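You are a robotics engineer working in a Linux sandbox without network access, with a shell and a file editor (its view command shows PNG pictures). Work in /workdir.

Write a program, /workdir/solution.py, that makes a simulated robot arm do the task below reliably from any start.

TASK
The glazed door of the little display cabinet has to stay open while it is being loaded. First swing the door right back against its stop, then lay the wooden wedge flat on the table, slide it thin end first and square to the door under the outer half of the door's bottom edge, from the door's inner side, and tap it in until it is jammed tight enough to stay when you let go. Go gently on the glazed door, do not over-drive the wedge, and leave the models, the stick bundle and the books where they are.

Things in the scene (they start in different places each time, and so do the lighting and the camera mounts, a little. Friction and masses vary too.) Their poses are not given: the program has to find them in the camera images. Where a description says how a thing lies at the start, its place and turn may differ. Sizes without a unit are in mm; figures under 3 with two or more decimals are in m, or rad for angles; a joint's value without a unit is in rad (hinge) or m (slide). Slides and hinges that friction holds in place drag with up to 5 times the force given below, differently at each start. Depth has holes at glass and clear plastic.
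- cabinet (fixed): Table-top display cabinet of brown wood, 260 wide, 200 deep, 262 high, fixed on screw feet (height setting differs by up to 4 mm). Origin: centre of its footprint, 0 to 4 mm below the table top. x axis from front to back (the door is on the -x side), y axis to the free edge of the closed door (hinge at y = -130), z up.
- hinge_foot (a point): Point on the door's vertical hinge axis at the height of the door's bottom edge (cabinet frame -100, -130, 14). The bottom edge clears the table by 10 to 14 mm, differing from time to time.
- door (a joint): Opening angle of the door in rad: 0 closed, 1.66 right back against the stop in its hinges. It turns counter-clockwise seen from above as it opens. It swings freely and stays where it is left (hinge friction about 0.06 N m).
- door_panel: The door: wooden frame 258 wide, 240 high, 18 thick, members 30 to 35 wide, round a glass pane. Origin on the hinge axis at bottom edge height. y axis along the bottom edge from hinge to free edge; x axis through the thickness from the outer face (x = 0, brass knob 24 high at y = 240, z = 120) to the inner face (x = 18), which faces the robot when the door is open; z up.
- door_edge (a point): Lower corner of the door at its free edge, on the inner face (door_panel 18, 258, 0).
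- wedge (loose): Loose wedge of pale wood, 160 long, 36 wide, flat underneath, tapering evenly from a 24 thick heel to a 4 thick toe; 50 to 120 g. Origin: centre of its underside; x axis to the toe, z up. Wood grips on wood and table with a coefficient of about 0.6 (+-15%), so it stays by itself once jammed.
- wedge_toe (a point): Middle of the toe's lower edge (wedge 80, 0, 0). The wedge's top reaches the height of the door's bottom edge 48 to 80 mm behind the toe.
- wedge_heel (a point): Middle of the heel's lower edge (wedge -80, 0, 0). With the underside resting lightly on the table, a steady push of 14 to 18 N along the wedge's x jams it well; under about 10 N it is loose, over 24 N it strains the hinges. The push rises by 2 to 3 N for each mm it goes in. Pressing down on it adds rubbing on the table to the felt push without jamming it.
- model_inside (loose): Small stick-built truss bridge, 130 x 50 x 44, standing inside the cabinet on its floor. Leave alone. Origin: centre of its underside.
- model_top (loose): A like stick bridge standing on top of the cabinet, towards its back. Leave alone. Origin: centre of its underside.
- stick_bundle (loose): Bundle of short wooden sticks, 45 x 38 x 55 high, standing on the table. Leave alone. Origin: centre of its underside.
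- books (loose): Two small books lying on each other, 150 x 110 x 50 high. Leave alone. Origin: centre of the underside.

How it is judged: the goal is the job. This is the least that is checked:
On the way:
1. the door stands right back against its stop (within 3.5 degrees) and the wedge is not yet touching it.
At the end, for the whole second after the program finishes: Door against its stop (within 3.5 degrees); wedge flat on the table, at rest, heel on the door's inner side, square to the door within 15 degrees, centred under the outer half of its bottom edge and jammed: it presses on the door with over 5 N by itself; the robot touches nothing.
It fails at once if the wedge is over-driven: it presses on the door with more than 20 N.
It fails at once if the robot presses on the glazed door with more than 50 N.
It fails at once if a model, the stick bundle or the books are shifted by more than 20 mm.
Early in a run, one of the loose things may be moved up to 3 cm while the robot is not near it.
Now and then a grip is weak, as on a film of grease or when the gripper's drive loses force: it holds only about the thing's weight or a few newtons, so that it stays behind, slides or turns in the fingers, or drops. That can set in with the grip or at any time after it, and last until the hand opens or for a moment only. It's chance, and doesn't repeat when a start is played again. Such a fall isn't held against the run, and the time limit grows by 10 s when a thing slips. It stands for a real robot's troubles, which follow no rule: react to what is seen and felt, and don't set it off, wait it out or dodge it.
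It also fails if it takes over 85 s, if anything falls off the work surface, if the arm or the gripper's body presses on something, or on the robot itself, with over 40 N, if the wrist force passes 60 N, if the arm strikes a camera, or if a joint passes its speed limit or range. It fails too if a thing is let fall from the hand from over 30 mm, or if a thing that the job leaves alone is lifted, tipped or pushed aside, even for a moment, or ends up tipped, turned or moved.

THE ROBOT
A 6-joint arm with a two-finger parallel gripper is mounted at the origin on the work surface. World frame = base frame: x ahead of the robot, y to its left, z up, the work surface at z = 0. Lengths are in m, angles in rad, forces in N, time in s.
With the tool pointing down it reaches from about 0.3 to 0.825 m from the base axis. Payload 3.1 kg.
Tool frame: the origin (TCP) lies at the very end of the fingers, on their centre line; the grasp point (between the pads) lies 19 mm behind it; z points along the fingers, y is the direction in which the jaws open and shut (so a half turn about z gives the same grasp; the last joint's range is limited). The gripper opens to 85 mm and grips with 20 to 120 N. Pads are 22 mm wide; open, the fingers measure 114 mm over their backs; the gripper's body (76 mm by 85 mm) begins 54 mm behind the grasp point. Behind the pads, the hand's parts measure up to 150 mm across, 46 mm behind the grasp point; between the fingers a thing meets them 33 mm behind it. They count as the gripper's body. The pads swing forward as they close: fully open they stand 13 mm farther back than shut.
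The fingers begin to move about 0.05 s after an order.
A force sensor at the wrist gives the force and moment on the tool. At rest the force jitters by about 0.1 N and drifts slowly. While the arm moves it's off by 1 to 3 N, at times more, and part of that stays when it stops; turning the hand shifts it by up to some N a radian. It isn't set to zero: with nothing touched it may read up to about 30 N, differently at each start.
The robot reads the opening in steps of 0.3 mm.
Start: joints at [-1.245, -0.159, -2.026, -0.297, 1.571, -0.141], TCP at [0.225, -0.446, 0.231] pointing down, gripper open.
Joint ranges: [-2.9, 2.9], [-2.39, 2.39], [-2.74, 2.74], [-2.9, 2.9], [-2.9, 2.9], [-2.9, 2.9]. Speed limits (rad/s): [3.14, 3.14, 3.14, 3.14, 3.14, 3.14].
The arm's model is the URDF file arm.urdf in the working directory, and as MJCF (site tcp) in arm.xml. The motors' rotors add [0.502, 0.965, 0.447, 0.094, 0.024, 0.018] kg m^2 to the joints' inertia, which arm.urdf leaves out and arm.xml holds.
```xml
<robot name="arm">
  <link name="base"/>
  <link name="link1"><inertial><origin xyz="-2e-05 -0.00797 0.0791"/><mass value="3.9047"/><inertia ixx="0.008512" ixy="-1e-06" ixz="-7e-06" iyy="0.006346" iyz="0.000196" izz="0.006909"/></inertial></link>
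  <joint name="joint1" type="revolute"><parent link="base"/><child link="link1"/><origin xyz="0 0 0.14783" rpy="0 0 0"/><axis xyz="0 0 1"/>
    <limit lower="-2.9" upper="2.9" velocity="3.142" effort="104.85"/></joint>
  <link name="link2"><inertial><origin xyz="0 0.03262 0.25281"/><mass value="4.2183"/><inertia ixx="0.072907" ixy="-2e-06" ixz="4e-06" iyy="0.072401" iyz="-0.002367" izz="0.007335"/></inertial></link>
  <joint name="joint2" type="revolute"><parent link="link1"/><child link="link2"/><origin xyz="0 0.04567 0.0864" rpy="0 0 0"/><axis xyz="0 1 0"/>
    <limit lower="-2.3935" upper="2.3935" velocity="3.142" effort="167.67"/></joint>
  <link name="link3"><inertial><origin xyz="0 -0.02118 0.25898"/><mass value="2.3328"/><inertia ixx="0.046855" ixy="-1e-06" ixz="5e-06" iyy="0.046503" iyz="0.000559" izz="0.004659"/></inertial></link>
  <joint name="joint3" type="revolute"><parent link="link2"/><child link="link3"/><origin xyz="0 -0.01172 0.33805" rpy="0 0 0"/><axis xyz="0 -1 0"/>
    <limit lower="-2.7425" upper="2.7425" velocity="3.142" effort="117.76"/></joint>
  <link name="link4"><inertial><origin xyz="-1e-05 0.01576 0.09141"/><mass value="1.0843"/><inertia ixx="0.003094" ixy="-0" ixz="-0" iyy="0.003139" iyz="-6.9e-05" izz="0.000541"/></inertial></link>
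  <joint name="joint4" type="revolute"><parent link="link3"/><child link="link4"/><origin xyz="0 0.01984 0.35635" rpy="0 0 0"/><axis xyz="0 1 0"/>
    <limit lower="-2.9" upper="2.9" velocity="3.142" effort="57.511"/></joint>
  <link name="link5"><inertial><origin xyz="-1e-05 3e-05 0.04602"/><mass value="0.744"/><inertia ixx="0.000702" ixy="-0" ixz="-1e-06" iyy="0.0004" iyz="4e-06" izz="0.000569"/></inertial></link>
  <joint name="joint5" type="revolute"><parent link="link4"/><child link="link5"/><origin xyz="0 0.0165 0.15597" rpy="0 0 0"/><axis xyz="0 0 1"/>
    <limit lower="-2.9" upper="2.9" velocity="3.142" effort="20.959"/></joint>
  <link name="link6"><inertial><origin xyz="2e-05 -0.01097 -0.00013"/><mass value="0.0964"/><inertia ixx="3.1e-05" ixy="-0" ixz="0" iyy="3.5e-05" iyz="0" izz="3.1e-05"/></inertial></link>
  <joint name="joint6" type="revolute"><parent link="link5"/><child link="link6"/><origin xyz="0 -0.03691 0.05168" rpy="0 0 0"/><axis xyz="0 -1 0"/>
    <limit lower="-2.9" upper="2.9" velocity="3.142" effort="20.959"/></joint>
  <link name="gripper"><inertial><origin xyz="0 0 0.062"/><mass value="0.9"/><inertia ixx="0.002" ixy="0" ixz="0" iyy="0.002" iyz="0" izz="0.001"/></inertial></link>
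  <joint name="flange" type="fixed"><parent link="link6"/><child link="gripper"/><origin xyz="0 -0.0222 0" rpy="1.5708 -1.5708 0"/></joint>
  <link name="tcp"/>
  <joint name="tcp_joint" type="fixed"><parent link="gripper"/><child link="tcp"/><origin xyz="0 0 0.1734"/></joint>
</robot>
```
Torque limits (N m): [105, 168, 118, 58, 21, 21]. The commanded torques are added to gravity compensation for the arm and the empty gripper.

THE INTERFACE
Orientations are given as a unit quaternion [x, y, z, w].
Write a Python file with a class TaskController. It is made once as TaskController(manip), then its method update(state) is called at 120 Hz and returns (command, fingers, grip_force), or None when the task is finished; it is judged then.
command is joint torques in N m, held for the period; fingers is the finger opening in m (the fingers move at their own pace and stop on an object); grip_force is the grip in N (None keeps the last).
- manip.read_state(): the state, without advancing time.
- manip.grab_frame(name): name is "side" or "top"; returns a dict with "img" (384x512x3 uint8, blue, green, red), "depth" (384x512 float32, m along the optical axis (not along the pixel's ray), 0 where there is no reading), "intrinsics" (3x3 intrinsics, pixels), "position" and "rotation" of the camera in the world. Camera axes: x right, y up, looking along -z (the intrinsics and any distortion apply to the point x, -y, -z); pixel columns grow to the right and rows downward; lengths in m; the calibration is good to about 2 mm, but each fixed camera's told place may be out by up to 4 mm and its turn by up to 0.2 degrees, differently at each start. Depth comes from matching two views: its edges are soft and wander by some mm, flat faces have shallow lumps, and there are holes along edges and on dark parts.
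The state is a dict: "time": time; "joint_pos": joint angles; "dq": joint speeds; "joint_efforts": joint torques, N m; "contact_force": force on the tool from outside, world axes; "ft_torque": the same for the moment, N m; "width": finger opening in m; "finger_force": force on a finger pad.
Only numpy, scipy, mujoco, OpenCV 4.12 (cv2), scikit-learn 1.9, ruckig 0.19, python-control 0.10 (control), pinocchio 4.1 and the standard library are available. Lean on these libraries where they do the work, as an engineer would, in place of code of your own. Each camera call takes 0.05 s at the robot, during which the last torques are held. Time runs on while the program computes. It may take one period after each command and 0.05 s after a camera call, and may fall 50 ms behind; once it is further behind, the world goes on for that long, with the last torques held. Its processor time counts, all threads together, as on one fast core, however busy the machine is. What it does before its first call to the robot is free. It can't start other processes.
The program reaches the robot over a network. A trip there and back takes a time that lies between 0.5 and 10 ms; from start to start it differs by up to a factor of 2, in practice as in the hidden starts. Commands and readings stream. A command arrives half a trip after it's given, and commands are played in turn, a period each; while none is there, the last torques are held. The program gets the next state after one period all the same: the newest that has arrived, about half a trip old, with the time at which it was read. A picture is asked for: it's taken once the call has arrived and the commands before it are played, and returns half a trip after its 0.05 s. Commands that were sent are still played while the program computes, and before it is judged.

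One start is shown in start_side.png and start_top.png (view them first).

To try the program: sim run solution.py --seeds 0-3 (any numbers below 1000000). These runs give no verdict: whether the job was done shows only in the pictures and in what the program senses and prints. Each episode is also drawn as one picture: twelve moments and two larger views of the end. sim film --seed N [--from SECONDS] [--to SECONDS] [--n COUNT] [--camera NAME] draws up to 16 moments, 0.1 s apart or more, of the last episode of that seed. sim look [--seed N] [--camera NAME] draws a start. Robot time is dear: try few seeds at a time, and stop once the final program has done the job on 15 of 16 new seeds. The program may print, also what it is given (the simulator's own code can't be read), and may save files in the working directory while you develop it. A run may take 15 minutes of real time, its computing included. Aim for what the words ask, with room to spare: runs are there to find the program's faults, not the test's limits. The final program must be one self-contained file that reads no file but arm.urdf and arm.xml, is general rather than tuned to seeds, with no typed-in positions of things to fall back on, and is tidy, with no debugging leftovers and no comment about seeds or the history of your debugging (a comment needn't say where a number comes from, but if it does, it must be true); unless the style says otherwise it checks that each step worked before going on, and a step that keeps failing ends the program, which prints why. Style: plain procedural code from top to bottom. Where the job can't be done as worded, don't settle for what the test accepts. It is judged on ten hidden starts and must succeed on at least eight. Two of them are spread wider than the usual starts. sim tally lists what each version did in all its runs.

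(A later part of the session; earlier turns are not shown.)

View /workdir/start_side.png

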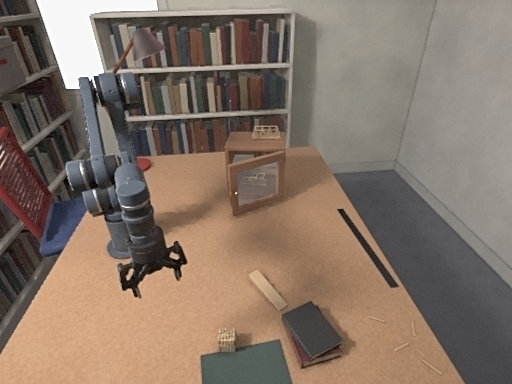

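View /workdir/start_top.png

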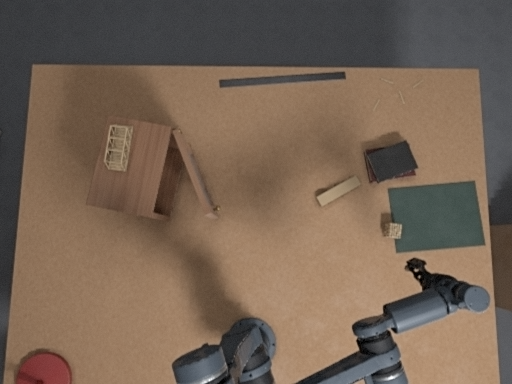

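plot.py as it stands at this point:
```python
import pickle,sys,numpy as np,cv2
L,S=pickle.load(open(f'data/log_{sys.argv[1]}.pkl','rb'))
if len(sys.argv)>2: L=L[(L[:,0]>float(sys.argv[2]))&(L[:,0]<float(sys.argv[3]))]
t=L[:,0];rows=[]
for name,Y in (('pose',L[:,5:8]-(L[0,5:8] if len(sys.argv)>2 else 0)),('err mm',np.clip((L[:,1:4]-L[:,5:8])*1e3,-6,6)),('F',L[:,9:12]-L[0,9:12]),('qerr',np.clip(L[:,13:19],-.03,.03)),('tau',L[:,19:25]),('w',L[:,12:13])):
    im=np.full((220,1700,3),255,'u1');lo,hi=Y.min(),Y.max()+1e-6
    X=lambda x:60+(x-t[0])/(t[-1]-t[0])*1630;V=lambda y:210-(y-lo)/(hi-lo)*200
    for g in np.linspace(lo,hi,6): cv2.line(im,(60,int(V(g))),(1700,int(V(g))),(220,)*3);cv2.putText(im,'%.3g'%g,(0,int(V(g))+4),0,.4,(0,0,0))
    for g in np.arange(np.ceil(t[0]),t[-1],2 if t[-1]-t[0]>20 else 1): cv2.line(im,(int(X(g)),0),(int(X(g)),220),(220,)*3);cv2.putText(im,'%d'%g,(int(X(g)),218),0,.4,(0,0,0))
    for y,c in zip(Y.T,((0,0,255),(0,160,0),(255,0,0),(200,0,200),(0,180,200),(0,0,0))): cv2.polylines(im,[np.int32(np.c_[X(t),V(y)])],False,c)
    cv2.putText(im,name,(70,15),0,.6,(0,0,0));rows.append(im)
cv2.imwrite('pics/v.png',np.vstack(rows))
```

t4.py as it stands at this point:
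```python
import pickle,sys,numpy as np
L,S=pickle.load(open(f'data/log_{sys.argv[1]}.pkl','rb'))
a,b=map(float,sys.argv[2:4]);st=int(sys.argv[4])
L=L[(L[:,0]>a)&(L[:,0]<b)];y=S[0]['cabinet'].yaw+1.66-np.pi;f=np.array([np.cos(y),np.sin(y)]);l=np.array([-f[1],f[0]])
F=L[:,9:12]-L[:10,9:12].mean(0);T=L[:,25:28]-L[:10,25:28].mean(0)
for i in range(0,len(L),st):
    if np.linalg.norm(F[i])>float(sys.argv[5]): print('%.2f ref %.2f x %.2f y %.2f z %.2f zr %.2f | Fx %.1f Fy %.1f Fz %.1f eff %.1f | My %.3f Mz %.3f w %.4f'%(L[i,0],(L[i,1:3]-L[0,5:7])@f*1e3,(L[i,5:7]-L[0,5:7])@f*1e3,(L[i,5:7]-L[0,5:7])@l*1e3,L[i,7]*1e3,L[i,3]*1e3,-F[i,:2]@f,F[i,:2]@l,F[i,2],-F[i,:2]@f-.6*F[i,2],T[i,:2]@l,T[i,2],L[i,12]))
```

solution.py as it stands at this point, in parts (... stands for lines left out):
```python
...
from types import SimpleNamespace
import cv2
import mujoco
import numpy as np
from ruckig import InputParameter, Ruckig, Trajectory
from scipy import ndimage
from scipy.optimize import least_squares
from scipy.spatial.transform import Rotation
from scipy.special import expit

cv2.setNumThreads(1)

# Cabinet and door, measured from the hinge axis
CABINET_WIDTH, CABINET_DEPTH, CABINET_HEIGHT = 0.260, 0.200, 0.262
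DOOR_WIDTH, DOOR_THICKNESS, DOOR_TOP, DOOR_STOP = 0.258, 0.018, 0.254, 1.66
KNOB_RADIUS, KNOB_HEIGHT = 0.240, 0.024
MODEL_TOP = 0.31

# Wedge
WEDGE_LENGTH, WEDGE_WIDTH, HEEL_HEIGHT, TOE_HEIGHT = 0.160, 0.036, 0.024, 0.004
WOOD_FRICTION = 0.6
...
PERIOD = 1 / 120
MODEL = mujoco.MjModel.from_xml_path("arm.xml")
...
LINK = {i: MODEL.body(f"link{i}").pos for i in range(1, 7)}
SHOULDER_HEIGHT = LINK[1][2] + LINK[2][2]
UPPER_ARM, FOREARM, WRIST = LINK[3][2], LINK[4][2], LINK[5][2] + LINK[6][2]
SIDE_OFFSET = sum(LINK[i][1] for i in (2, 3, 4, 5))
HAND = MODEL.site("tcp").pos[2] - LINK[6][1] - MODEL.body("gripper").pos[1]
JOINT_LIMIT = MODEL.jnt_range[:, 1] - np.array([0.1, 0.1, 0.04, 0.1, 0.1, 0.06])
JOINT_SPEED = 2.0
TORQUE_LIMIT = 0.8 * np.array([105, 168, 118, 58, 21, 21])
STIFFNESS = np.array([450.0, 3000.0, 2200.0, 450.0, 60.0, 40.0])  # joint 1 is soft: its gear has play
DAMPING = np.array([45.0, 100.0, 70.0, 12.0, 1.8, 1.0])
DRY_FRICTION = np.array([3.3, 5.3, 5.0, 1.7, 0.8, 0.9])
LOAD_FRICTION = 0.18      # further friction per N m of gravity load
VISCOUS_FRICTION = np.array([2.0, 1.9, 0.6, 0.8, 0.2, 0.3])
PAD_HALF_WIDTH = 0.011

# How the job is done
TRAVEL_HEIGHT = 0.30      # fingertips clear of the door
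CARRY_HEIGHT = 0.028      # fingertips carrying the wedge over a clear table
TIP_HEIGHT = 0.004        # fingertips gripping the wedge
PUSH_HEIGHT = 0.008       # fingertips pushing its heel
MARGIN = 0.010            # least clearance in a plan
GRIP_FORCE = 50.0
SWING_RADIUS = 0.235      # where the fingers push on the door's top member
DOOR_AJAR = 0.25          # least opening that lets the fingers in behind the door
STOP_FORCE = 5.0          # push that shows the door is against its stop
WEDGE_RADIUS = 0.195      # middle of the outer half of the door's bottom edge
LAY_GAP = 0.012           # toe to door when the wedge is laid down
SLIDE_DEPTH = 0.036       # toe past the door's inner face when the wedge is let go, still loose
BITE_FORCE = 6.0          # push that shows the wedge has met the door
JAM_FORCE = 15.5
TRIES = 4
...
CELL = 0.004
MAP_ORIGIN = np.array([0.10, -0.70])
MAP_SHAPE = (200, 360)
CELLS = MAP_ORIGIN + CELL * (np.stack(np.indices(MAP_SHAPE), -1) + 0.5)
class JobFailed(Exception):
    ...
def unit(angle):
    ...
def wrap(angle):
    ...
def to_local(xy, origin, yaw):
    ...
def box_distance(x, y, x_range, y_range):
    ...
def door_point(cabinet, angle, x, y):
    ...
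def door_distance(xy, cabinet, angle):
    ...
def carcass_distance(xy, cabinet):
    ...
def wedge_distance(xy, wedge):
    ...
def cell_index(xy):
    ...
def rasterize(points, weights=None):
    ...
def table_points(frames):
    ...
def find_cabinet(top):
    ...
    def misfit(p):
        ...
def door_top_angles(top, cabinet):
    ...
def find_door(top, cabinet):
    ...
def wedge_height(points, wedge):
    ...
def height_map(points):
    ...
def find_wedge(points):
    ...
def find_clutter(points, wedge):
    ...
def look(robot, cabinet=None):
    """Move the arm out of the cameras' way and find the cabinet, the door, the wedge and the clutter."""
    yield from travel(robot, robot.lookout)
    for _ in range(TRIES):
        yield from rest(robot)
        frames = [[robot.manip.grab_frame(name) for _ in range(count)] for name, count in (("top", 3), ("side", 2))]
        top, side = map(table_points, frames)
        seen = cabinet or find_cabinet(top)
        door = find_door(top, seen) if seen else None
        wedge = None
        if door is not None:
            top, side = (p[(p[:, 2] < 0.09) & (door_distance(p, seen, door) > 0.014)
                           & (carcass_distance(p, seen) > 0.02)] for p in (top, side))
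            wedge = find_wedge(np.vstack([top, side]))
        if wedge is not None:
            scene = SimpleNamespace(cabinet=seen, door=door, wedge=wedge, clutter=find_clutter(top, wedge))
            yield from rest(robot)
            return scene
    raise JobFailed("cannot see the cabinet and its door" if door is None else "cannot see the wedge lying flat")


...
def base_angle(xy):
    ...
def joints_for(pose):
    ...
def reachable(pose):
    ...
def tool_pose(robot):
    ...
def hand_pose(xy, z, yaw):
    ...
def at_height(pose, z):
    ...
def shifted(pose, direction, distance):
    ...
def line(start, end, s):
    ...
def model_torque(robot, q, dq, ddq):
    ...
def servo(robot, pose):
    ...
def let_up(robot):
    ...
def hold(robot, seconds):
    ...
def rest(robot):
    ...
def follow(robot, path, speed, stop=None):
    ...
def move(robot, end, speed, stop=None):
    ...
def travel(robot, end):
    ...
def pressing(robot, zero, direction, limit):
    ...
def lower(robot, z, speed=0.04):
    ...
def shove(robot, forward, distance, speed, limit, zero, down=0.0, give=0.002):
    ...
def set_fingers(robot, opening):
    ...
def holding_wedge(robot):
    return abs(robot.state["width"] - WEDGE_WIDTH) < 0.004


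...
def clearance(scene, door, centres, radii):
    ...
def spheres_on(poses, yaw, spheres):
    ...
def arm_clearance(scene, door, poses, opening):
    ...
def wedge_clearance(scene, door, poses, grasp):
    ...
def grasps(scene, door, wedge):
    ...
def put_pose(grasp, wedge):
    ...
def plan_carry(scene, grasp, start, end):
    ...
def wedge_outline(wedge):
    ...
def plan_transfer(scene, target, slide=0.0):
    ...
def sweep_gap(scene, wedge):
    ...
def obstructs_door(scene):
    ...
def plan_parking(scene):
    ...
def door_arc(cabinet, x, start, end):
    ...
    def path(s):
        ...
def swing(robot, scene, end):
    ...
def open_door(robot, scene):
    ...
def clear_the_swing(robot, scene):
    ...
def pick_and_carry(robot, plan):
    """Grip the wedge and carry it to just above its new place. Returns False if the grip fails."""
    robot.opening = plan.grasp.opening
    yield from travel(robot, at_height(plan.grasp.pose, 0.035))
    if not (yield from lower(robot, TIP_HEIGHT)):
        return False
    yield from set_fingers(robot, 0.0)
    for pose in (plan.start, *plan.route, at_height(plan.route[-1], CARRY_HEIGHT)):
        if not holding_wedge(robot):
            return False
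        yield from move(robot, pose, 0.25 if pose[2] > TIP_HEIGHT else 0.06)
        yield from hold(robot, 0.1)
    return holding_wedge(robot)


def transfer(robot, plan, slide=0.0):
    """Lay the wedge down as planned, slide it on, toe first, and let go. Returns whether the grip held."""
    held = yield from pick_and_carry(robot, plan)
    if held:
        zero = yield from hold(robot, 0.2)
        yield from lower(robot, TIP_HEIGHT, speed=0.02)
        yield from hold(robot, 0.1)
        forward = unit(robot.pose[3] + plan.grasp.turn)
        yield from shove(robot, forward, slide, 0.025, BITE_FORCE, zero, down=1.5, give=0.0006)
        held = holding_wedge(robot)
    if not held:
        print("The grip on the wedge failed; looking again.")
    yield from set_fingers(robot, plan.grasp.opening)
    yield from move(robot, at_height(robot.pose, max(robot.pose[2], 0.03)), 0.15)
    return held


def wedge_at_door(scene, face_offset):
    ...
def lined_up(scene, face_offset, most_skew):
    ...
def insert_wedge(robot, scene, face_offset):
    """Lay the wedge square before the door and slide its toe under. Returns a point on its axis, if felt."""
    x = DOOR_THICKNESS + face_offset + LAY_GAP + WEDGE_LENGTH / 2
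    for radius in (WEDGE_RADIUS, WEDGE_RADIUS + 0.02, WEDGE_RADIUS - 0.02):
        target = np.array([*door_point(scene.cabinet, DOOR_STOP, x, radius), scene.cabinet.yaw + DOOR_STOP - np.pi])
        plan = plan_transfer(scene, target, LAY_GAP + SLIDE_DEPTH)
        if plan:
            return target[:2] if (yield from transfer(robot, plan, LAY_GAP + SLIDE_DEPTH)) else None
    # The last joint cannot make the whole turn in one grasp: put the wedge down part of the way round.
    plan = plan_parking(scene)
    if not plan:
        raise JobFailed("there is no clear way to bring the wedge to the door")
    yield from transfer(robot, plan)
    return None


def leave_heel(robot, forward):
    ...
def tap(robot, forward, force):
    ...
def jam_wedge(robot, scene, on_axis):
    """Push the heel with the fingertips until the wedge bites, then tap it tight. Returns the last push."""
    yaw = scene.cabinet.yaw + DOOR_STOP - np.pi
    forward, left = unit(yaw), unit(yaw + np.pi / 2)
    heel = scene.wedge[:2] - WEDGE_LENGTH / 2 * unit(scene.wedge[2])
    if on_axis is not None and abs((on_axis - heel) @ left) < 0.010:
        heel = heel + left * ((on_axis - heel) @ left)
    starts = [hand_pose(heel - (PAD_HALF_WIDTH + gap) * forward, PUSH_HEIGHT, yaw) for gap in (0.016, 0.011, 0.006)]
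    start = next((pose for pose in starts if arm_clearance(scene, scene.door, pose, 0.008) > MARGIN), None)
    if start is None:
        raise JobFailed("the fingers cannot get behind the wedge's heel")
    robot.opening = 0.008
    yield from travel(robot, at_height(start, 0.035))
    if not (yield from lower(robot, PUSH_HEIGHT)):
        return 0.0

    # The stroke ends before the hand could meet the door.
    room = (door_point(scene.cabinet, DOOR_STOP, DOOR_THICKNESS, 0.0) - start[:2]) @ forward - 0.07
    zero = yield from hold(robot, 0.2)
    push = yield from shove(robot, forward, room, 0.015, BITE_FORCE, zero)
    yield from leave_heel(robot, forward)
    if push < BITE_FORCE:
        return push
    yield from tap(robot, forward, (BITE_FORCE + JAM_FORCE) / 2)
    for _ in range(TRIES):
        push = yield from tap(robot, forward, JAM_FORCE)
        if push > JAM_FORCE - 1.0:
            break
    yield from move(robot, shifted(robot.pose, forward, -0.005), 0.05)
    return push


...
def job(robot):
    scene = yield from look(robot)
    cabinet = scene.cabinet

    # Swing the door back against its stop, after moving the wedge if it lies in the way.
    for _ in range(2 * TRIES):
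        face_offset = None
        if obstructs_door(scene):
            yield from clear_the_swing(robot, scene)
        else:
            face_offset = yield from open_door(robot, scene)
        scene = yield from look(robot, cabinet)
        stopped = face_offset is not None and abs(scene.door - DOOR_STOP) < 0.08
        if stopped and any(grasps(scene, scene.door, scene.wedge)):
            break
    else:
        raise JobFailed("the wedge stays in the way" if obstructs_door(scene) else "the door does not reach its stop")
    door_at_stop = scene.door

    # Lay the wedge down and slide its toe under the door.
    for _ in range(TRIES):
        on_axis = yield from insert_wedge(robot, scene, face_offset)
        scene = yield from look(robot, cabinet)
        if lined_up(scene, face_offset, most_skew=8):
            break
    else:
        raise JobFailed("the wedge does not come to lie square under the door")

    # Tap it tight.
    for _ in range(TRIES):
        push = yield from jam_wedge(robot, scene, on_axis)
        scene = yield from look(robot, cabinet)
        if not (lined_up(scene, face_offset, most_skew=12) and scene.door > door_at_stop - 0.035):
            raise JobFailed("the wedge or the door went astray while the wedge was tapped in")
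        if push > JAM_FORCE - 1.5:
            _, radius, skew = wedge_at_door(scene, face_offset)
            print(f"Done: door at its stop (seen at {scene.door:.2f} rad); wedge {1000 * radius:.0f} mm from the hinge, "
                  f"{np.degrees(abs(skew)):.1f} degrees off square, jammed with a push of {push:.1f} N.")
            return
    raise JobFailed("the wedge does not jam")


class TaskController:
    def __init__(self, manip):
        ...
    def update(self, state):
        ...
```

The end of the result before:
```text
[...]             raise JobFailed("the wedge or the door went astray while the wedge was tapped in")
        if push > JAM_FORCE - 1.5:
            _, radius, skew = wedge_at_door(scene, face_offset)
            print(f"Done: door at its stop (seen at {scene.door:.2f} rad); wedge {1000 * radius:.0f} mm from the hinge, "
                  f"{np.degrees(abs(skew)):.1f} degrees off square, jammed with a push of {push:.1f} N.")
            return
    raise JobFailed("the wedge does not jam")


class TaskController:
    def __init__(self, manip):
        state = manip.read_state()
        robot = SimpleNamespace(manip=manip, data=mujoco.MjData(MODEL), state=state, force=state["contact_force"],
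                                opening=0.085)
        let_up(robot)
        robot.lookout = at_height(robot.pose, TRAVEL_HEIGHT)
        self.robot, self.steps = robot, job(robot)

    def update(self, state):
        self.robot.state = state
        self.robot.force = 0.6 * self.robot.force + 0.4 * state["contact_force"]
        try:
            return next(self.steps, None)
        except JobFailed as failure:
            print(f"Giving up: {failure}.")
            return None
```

```bash
cd /workdir; python3 plot.py 648_200 14.5 34; cp pics/v.png pics/v2.png; python3 plot.py 666_177 48 58.5; cp pics/v.png pics/v3.png; python3 t4.py 648_200 15.8 18.3 3 1.5; python3 t4.py 666_177 51 58 6 1.5;  sim film --seed 35 --from 15.5 --to 18.5 --n 8 --camera side; sim tally | tail -3
```

View /workdir/pics/v2.png

View /workdir/pics/film_24_45.png

```text
16.56 ref 1.44 x 0.26 y -0.52 z 4.68 zr 4.00 | Fx 2.2 Fy 4.3 Fz 3.1 eff 0.3 | My 0.422 Mz 0.029 w 0.0360
16.58 ref 1.44 x 0.44 y -0.80 z 5.24 zr 4.00 | Fx 0.8 Fy 1.4 Fz -0.9 eff 1.3 | My 0.086 Mz -0.008 w 0.0346
16.61 ref 1.44 x 0.48 y -0.82 z 5.14 zr 4.00 | Fx -1.0 Fy -1.3 Fz 0.2 eff -1.1 | My -0.048 Mz -0.006 w 0.0346
16.63 ref 1.44 x 0.41 y -0.69 z 4.98 zr 4.00 | Fx -1.1 Fy -1.3 Fz 0.3 eff -1.3 | My -0.139 Mz -0.022 w 0.0346
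16.66 ref 1.44 x 0.32 y -0.67 z 4.94 zr 4.00 | Fx -0.1 Fy -0.4 Fz 4.4 eff -2.7 | My -0.084 Mz -0.015 w 0.0346
16.71 ref 1.44 x 0.33 y -0.69 z 4.97 zr 4.00 | Fx 0.8 Fy 0.4 Fz 2.2 eff -0.6 | My 0.146 Mz -0.022 w 0.0346
16.73 ref 1.44 x 0.30 y -0.68 z 4.95 zr 4.00 | Fx 0.4 Fy 0.6 Fz 2.6 eff -1.2 | My 0.101 Mz -0.028 w 0.0346
16.76 ref 1.44 x 0.30 y -0.67 z 4.93 zr 4.00 | Fx 0.3 Fy -0.1 Fz 1.5 eff -0.6 | My 0.004 Mz 0.022 w 0.0346
16.78 ref 1.44 x 0.29 y -0.67 z 4.93 zr 4.00 | Fx -0.7 Fy -1.6 Fz 2.1 eff -1.9 | My -0.125 Mz 0.014 w 0.0346
16.81 ref 1.44 x 0.24 y -0.63 z 4.90 zr 4.00 | Fx -1.1 Fy -1.9 Fz 2.2 eff -2.4 | My -0.212 Mz 0.002 w 0.0346
17.03 ref 1.44 x -0.14 y 0.07 z 4.29 zr 5.78 | Fx -0.7 Fy -0.8 Fz -1.6 eff 0.3 | My -0.055 Mz -0.015 w 0.0357
17.06 ref 1.44 x -0.40 y 0.46 z 4.88 zr 7.29 | Fx -0.4 Fy -0.0 Fz -3.0 eff 1.4 | My -0.019 Mz -0.012 w 0.0357
17.08 ref 1.44 x -0.50 y 0.62 z 6.57 zr 9.29 | Fx -0.2 Fy 0.0 Fz -2.1 eff 1.1 | My 0.003 Mz -0.010 w 0.0357
17.11 ref 1.44 x -0.38 y 0.41 z 9.30 zr 11.64 | Fx 0.2 Fy -0.1 Fz -1.5 eff 1.1 | My 0.020 Mz 0.009 w 0.0357
18.18 ref 1.44 x -0.14 y 0.07 z 27.96 zr 28.12 | Fx -1.0 Fy -0.1 Fz -1.2 eff -0.2 | My -0.038 Mz -0.004 w 0.0680
18.21 ref 1.44 x -0.22 y 0.16 z 28.70 zr 28.41 | Fx 0.8 Fy 0.8 Fz -2.1 eff 2.1 | My 0.058 Mz -0.009 w 0.0680
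51.86 ref 12.94 x 12.45 y -0.09 z 7.44 zr 7.58 | Fx 2.9 Fy 0.4 Fz 1.7 eff 1.9 | My 0.631 Mz -0.003 w 0.0079
51.91 ref 13.69 x 12.83 y -0.25 z 7.41 zr 7.82 | Fx 6.2 Fy 0.9 Fz 3.2 eff 4.3 | My 1.154 Mz 0.010 w 0.0079
51.96 ref 13.12 x 13.17 y -0.45 z 7.44 zr 7.41 | Fx 8.0 Fy 0.9 Fz 2.9 eff 6.3 | My 1.605 Mz 0.015 w 0.0079
52.01 ref 12.98 x 12.97 y -0.28 z 7.37 zr 7.39 | Fx 0.1 Fy -1.2 Fz 1.2 eff -0.6 | My 0.117 Mz -0.008 w 0.0079
52.41 ref 10.12 x 10.49 y 1.27 z 6.73 zr 7.00 | Fx -1.3 Fy -0.0 Fz -0.9 eff -0.7 | My -0.120 Mz -0.010 w 0.0079
52.66 ref 10.34 x 10.52 y 1.32 z 6.75 zr 7.01 | Fx -1.6 Fy -0.1 Fz -0.4 eff -1.3 | My -0.138 Mz -0.004 w 0.0079
53.06 ref 11.54 x 12.57 y 0.49 z 8.42 zr 7.14 | Fx -1.5 Fy -0.4 Fz -0.1 eff -1.5 | My -0.146 Mz -0.004 w 0.0079
53.26 ref 12.14 x 12.80 y 0.36 z 7.84 zr 7.16 | Fx -1.4 Fy 0.0 Fz -0.7 eff -1.0 | My -0.141 Mz -0.003 w 0.0079
53.31 ref 12.29 x 12.83 y 0.36 z 7.61 zr 7.14 | Fx -1.6 Fy -0.1 Fz -0.6 eff -1.3 | My -0.147 Mz 0.001 w 0.0079
53.61 ref 13.19 x 13.02 y 0.26 z 7.22 zr 7.19 | Fx 1.8 Fy 1.1 Fz -0.1 eff 1.9 | My 0.362 Mz 0.025 w 0.0079
53.66 ref 13.34 x 13.07 y 0.27 z 7.14 zr 7.25 | Fx 3.0 Fy 0.9 Fz 1.5 eff 2.1 | My 0.601 Mz 0.027 w 0.0079
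53.71 ref 13.49 x 13.10 y 0.25 z 7.19 zr 7.39 | Fx 3.7 Fy 1.6 Fz 1.1 eff 3.1 | My 0.758 Mz 0.030 w 0.0079
53.76 ref 13.64 x 13.12 y 0.23 z 7.18 zr 7.54 | Fx 4.3 Fy 1.8 Fz 1.0 eff 3.7 | My 0.867 Mz 0.033 w 0.0079
53.81 ref 13.79 x 13.15 y 0.19 z 7.19 zr 7.69 | Fx 5.4 Fy 1.6 Fz 1.6 eff 4.5 | My 1.033 Mz 0.029 w 0.0079
53.86 ref 13.94 x 13.19 y 0.14 z 7.21 zr 7.84 | Fx 6.3 Fy 1.8 Fz 1.3 eff 5.6 | My 1.110 Mz 0.029 w 0.0079
53.91 ref 14.09 x 13.23 y 0.06 z 7.22 zr 7.93 | Fx 6.4 Fy 1.7 Fz 0.4 eff 6.1 | My 1.188 Mz 0.035 w 0.0079
53.96 ref 14.24 x 13.37 y -0.10 z 7.22 zr 7.95 | Fx 7.9 Fy 1.3 Fz 1.4 eff 7.1 | My 1.450 Mz 0.048 w 0.0079
54.01 ref 14.39 x 13.46 y -0.27 z 7.25 zr 8.11 | Fx 8.1 Fy 1.0 Fz -0.1 eff 8.1 | My 1.456 Mz 0.046 w 0.0079
54.06 ref 14.54 x 13.56 y -0.48 z 7.28 zr 8.12 | Fx 8.0 Fy 1.2 Fz -0.5 eff 8.3 | My 1.502 Mz 0.055 w 0.0079
54.11 ref 14.69 x 13.63 y -0.58 z 7.18 zr 8.23 | Fx 9.9 Fy 1.9 Fz 2.8 eff 8.2 | My 1.820 Mz 0.059 w 0.0079
54.16 ref 14.84 x 13.63 y -0.57 z 7.16 zr 8.43 | Fx 11.5 Fy 2.0 Fz 3.2 eff 9.6 | My 2.071 Mz 0.071 w 0.0079
54.21 ref 14.96 x 13.63 y -0.60 z 7.17 zr 8.64 | Fx 12.5 Fy 2.0 Fz 3.6 eff 10.4 | My 2.235 Mz 0.076 w 0.0079
54.26 ref 14.96 x 13.66 y -0.61 z 7.20 zr 8.64 | Fx 11.5 Fy 2.2 Fz 3.0 eff 9.7 | My 2.096 Mz 0.073 w 0.0079
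54.31 ref 14.96 x 13.65 y -0.62 z 7.19 zr 8.64 | Fx 11.4 Fy 2.4 Fz 3.1 eff 9.5 | My 2.099 Mz 0.063 w 0.0079
54.36 ref 14.96 x 13.64 y -0.59 z 7.18 zr 8.64 | Fx 11.2 Fy 1.9 Fz 2.7 eff 9.6 | My 2.102 Mz 0.057 w 0.0079
54.41 ref 13.66 x 13.66 y -0.61 z 7.20 zr 7.20 | Fx 11.5 Fy 2.0 Fz 2.6 eff 9.9 | My 2.100 Mz 0.064 w 0.0079
54.46 ref 13.56 x 13.40 y -0.50 z 7.17 zr 7.19 | Fx 1.5 Fy -1.0 Fz 1.8 eff 0.4 | My 0.294 Mz 0.007 w 0.0079
54.51 ref 13.07 x 13.02 y 0.03 z 6.70 zr 7.16 | Fx -2.0 Fy -0.1 Fz -0.2 eff -1.9 | My -0.159 Mz 0.004 w 0.0079
54.56 ref 12.21 x 12.12 y 0.54 z 6.32 zr 7.10 | Fx -1.3 Fy 0.3 Fz -0.8 eff -0.8 | My -0.125 Mz -0.002 w 0.0079
55.96 ref 12.50 x 13.22 y 0.09 z 8.04 zr 7.18 | Fx -1.4 Fy -0.0 Fz -0.7 eff -1.0 | My -0.156 Mz -0.015 w 0.0079
56.26 ref 13.40 x 13.44 y -0.02 z 7.58 zr 7.35 | Fx 1.7 Fy 0.5 Fz 0.8 eff 1.3 | My 0.402 Mz 0.014 w 0.0079
56.31 ref 13.55 x 13.46 y -0.08 z 7.52 zr 7.47 | Fx 2.0 Fy 1.3 Fz -0.1 eff 2.1 | My 0.474 Mz 0.027 w 0.0079
56.36 ref 13.70 x 13.47 y -0.05 z 7.48 zr 7.54 | Fx 2.4 Fy 0.6 Fz 0.6 eff 2.0 | My 0.516 Mz 0.019 w 0.0079
56.41 ref 13.85 x 13.47 y -0.04 z 7.45 zr 7.62 | Fx 3.1 Fy 0.9 Fz 0.6 eff 2.7 | My 0.678 Mz 0.018 w 0.0079
56.46 ref 14.00 x 13.52 y -0.08 z 7.49 zr 7.70 | Fx 4.2 Fy 1.8 Fz 0.9 eff 3.7 | My 0.861 Mz 0.038 w 0.0079
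56.51 ref 14.15 x 13.55 y -0.08 z 7.49 zr 7.78 | Fx 5.3 Fy 2.1 Fz 0.7 eff 4.9 | My 1.069 Mz 0.033 w 0.0079
56.56 ref 14.30 x 13.58 y -0.09 z 7.50 zr 7.87 | Fx 6.4 Fy 2.4 Fz 1.0 eff 5.8 | My 1.248 Mz 0.043 w 0.0079
56.61 ref 14.45 x 13.59 y -0.09 z 7.48 zr 7.97 | Fx 7.7 Fy 2.5 Fz 1.1 eff 7.1 | My 1.445 Mz 0.043 w 0.0079
56.66 ref 14.60 x 13.62 y -0.18 z 7.48 zr 8.06 | Fx 8.6 Fy 2.7 Fz 0.9 eff 8.1 | My 1.619 Mz 0.044 w 0.0079
56.71 ref 14.75 x 13.74 y -0.30 z 7.43 zr 8.21 | Fx 12.0 Fy 3.3 Fz 4.7 eff 9.2 | My 2.216 Mz 0.080 w 0.0079
56.76 ref 14.90 x 13.79 y -0.37 z 7.45 zr 8.42 | Fx 11.9 Fy 3.1 Fz 2.6 eff 10.4 | My 2.232 Mz 0.082 w 0.0079
56.81 ref 15.05 x 13.81 y -0.42 z 7.46 zr 8.58 | Fx 11.5 Fy 2.8 Fz 2.0 eff 10.3 | My 2.185 Mz 0.083 w 0.0079
56.86 ref 15.20 x 13.86 y -0.50 z 7.49 zr 8.70 | Fx 12.2 Fy 2.9 Fz 1.7 eff 11.2 | My 2.302 Mz 0.086 w 0.0079
56.91 ref 15.35 x 13.96 y -0.65 z 7.52 zr 8.76 | Fx 12.5 Fy 3.0 Fz 0.7 eff 12.1 | My 2.375 Mz 0.094 w 0.0079
56.96 ref 15.50 x 14.04 y -0.74 z 7.50 zr 8.94 | Fx 14.8 Fy 2.9 Fz 1.3 eff 14.0 | My 2.734 Mz 0.107 w 0.0079
57.01 ref 15.65 x 14.09 y -0.79 z 7.50 zr 9.08 | Fx 14.8 Fy 3.6 Fz 1.9 eff 13.7 | My 2.818 Mz 0.109 w 0.0079
57.06 ref 15.80 x 14.09 y -0.82 z 7.47 zr 9.19 | Fx 15.8 Fy 3.4 Fz 2.2 eff 14.6 | My 2.967 Mz 0.121 w 0.0079
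57.11 ref 15.85 x 14.15 y -0.90 z 7.52 zr 9.22 | Fx 15.4 Fy 3.0 Fz 1.1 eff 14.8 | My 2.880 Mz 0.110 w 0.0079
57.16 ref 15.85 x 14.14 y -0.88 z 7.49 zr 9.22 | Fx 15.6 Fy 3.2 Fz 1.3 eff 14.8 | My 2.942 Mz 0.118 w 0.0079
57.21 ref 15.85 x 14.15 y -0.88 z 7.50 zr 9.22 | Fx 15.9 Fy 3.1 Fz 1.1 eff 15.2 | My 2.935 Mz 0.116 w 0.0079
57.26 ref 15.85 x 14.15 y -0.89 z 7.50 zr 9.22 | Fx 15.4 Fy 3.0 Fz 1.0 eff 14.7 | My 2.936 Mz 0.116 w 0.0079
57.31 ref 14.14 x 13.95 y -0.78 z 7.48 zr 7.50 | Fx 4.5 Fy -0.4 Fz 1.0 eff 4.0 | My 0.801 Mz 0.013 w 0.0079
57.96 ref 11.03 x 11.48 y 0.69 z 6.71 zr 7.00 | Fx -2.1 Fy 0.0 Fz 0.2 eff -2.3 | My -0.211 Mz 0.008 w 0.0079
picture: /workdir/pics/part_0_35.png
version 9, dev.py: 1 runs, on seeds 38; peak wrist force 17 N, highest fall 0 mm, largest shift of a thing to be left alone 0 mm
version 10, dev.py: 3 runs, on seeds 27,35,45; peak wrist force 18 N, highest fall 0 mm, largest shift of a thing to be left alone 0 mm
The program as it stands hasn't run.
```

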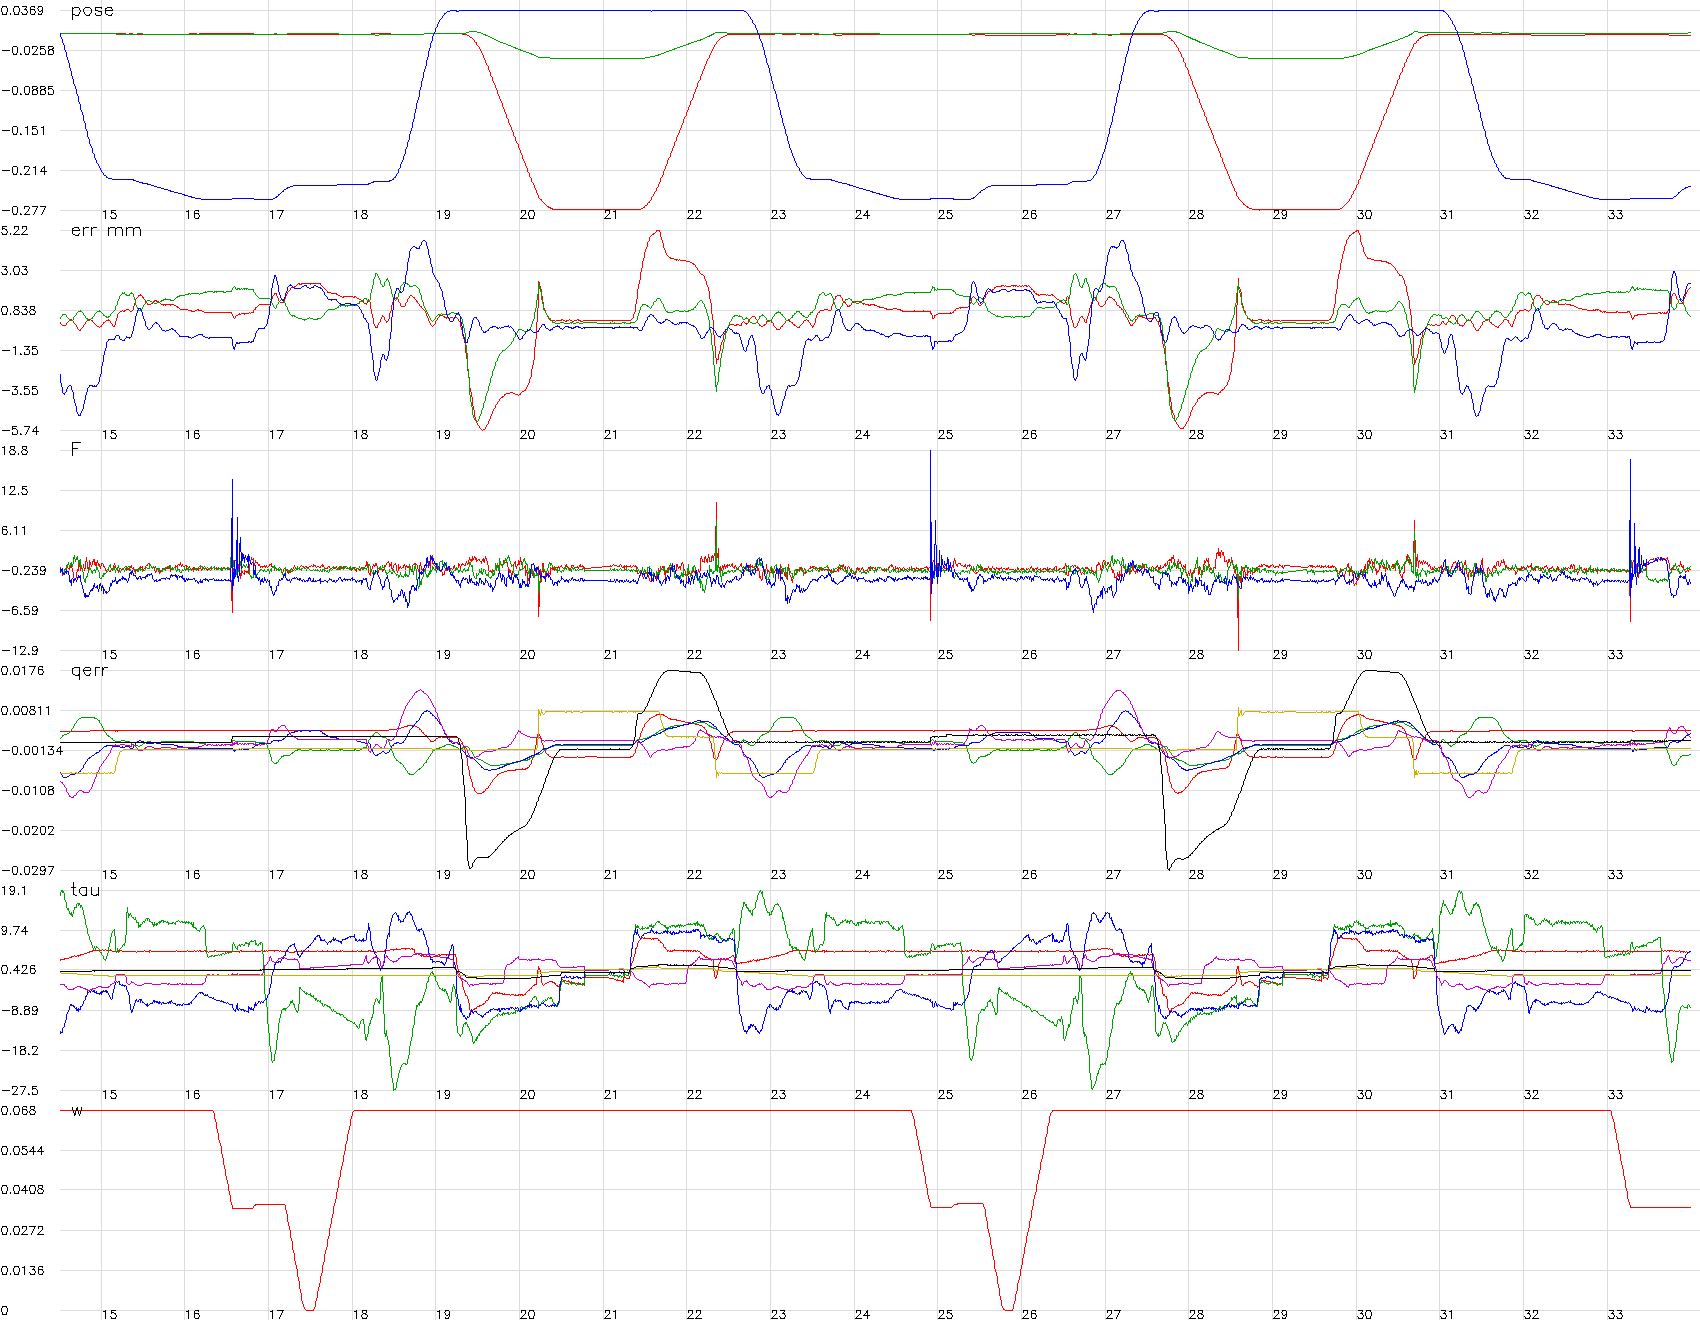

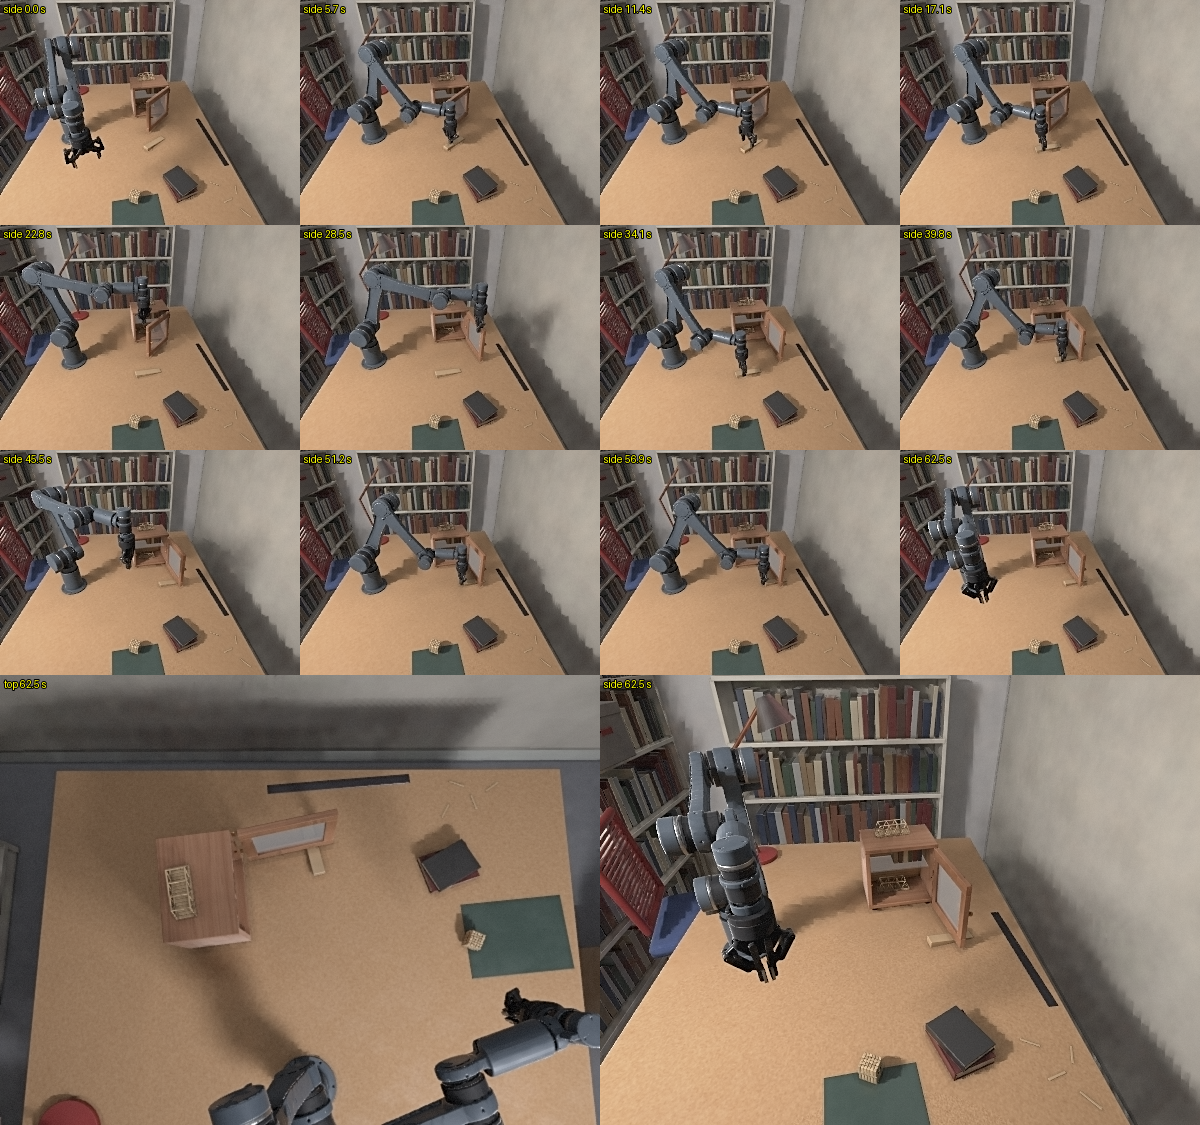

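```bash
cd /workdir; python3 - <<'E'
s=open('solution.py').read()
def rep(a,b,n=1):
    global s
    assert s.count(a)==n,a
    s=s.replace(a,b)
rep("CABINET_WIDTH, CABINET_DEPTH, CABINET_HEIGHT = 0.260, 0.200, 0.262","CABINET_WIDTH, CABINET_DEPTH = 0.260, 0.200")
rep('''    for pose in (plan.start, *plan.route, at_height(plan.route[-1], CARRY_HEIGHT)):
        if not holding_wedge(robot):
            return False
        yield from move(robot, pose, 0.25 if pose[2] > TIP_HEIGHT else 0.06)
        yield from hold(robot, 0.1)
    return holding_wedge(robot)
''','''    if not holding_wedge(robot):
        return False
    for pose in (plan.start, *plan.route, at_height(plan.route[-1], CARRY_HEIGHT)):
        yield from move(robot, pose, 0.25 if pose[2] > TIP_HEIGHT else 0.06)
        yield from hold(robot, 0.1)
        if robot.state["width"] < WEDGE_WIDTH - WIDTH_TOLERANCE:
            return False
    return True
''')
rep('''        forward = unit(robot.pose[3] + plan.grasp.turn)
        yield from shove(robot, forward, slide, 0.025, BITE_FORCE, zero, down=1.5, give=0.0006)
''','''        if holding_wedge(robot):
            forward = unit(robot.pose[3] + plan.grasp.turn)
            yield from shove(robot, forward, slide, 0.025, BITE_FORCE, zero, down=1.5, give=0.0006)
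''')
rep("- WEDGE_WIDTH) < 0.004","- WEDGE_WIDTH) < WIDTH_TOLERANCE")
rep("GRIP_FORCE = 50.0\n","GRIP_FORCE = 50.0\nWIDTH_TOLERANCE = 0.004   # on the opening, when the wedge sits square in the fingers\n")
rep("    for _ in range(TRIES):\n        on_axis","    for _ in range(2 * TRIES):\n        on_axis")
rep("    # The last joint cannot make the whole turn in one grasp: put the wedge down part of the way round.","    # No one grasp serves both ends (the last joint's range, or clutter): put the wedge down on the way.")
rep("Returns a point on its axis, if felt.","Returns a point on its axis, or None.")
rep('''            print(f"Done: door at its stop (seen at {scene.door:.2f} rad); wedge {1000 * radius:.0f} mm from the hinge, "
                  f"{np.degrees(abs(skew)):.1f} degrees off square, jammed with a push of {push:.1f} N.")''','''            print(f"Done: door at its stop (seen at {scene.door:.2f} rad); wedge {1000 * radius:.0f} mm from the "
                  f"hinge, {np.degrees(abs(skew)):.1f} degrees off square, jammed with a push of {push:.1f} N.")''')
open('solution.py','w').write(s)
E
awk 'length>120' solution.py; sim run solution.py --seeds 1000-1003;  sim run solution.py --seeds 1004-1007
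```

```text
seed 1000: ran (45.3 s, 0.19 s of it while the program computed)
  peaks (forces smoothed over 0.04 s; joint_speed as a share of its limit): {'wrist_N': 15.86, 'joint_speed': 0.63}
  printed:
    Done: door at its stop (seen at 1.60 rad); wedge 194 mm from the hinge, 1.4 degrees off square, jammed with a push of 15.3 N.
seed 1001: ran (52.66 s, 0.25 s of it while the program computed)
  peaks (forces smoothed over 0.04 s; joint_speed as a share of its limit): {'wrist_N': 16.33, 'joint_speed': 0.63}
  printed:
    The grip on the wedge failed; looking again.
    Done: door at its stop (seen at 1.62 rad); wedge 194 mm from the hinge, 5.5 degrees off square, jammed with a push of 15.4 N.
seed 1002: ran (46.72 s, 0.25 s of it while the program computed)
  peaks (forces smoothed over 0.04 s; joint_speed as a share of its limit): {'wrist_N': 16.06, 'joint_speed': 0.63}
  printed:
    Done: door at its stop (seen at 1.64 rad); wedge 193 mm from the hinge, 0.2 degrees off square, jammed with a push of 15.6 N.
seed 1003: ran (43.17 s, 0.12 s of it while the program computed)
  peaks (forces smoothed over 0.04 s; joint_speed as a share of its limit): {'wrist_N': 16.47, 'joint_speed': 0.61}
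  printed:
    Done: door at its stop (seen at 1.61 rad); wedge 193 mm from the hinge, 0.7 degrees off square, jammed with a push of 15.6 N.
seed 1000 drawn, picture: /workdir/pics/film_28_1000.png
seed 1001 drawn, picture: /workdir/pics/film_28_1001.png
seed 1002 drawn, picture: /workdir/pics/film_28_1002.png
seed 1003 drawn, picture: /workdir/pics/film_28_1003.png
4 run
seed 1004: ran (44.92 s, 0.12 s of it while the program computed)
  peaks (forces smoothed over 0.04 s; joint_speed as a share of its limit): {'wrist_N': 16.66, 'joint_speed': 0.63}
  printed:
    Done: door at its stop (seen at 1.65 rad); wedge 199 mm from the hinge, 1.0 degrees off square, jammed with a push of 15.8 N.
seed 1005: ran (44.8 s, 0.19 s of it while the program computed)
  peaks (forces smoothed over 0.04 s; joint_speed as a share of its limit): {'wrist_N': 15.27, 'joint_speed': 0.61}
  printed:
    Done: door at its stop (seen at 1.65 rad); wedge 192 mm from the hinge, 3.5 degrees off square, jammed with a push of 15.7 N.
seed 1006: ran (44.88 s, 0.18 s of it while the program computed)
  peaks (forces smoothed over 0.04 s; joint_speed as a share of its limit): {'wrist_N': 16.53, 'joint_speed': 0.63}
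  printed:
    Done: door at its stop (seen at 1.66 rad); wedge 189 mm from the hinge, 3.9 degrees off square, jammed with a push of 15.8 N.
seed 1007: ran (45.49 s, 0.07 s of it while the program computed)
  peaks (forces smoothed over 0.04 s; joint_speed as a share of its limit): {'wrist_N': 16.12, 'joint_speed': 0.61}
  printed:
    Done: door at its stop (seen at 1.66 rad); wedge 193 mm from the hinge, 2.8 degrees off square, jammed with a push of 15.8 N.
seed 1004 drawn, picture: /workdir/pics/film_32_1004.png
seed 1005 drawn, picture: /workdir/pics/film_32_1005.png
seed 1006 drawn, picture: /workdir/pics/film_32_1006.png
seed 1007 drawn, picture: /workdir/pics/film_32_1007.png
4 run
```

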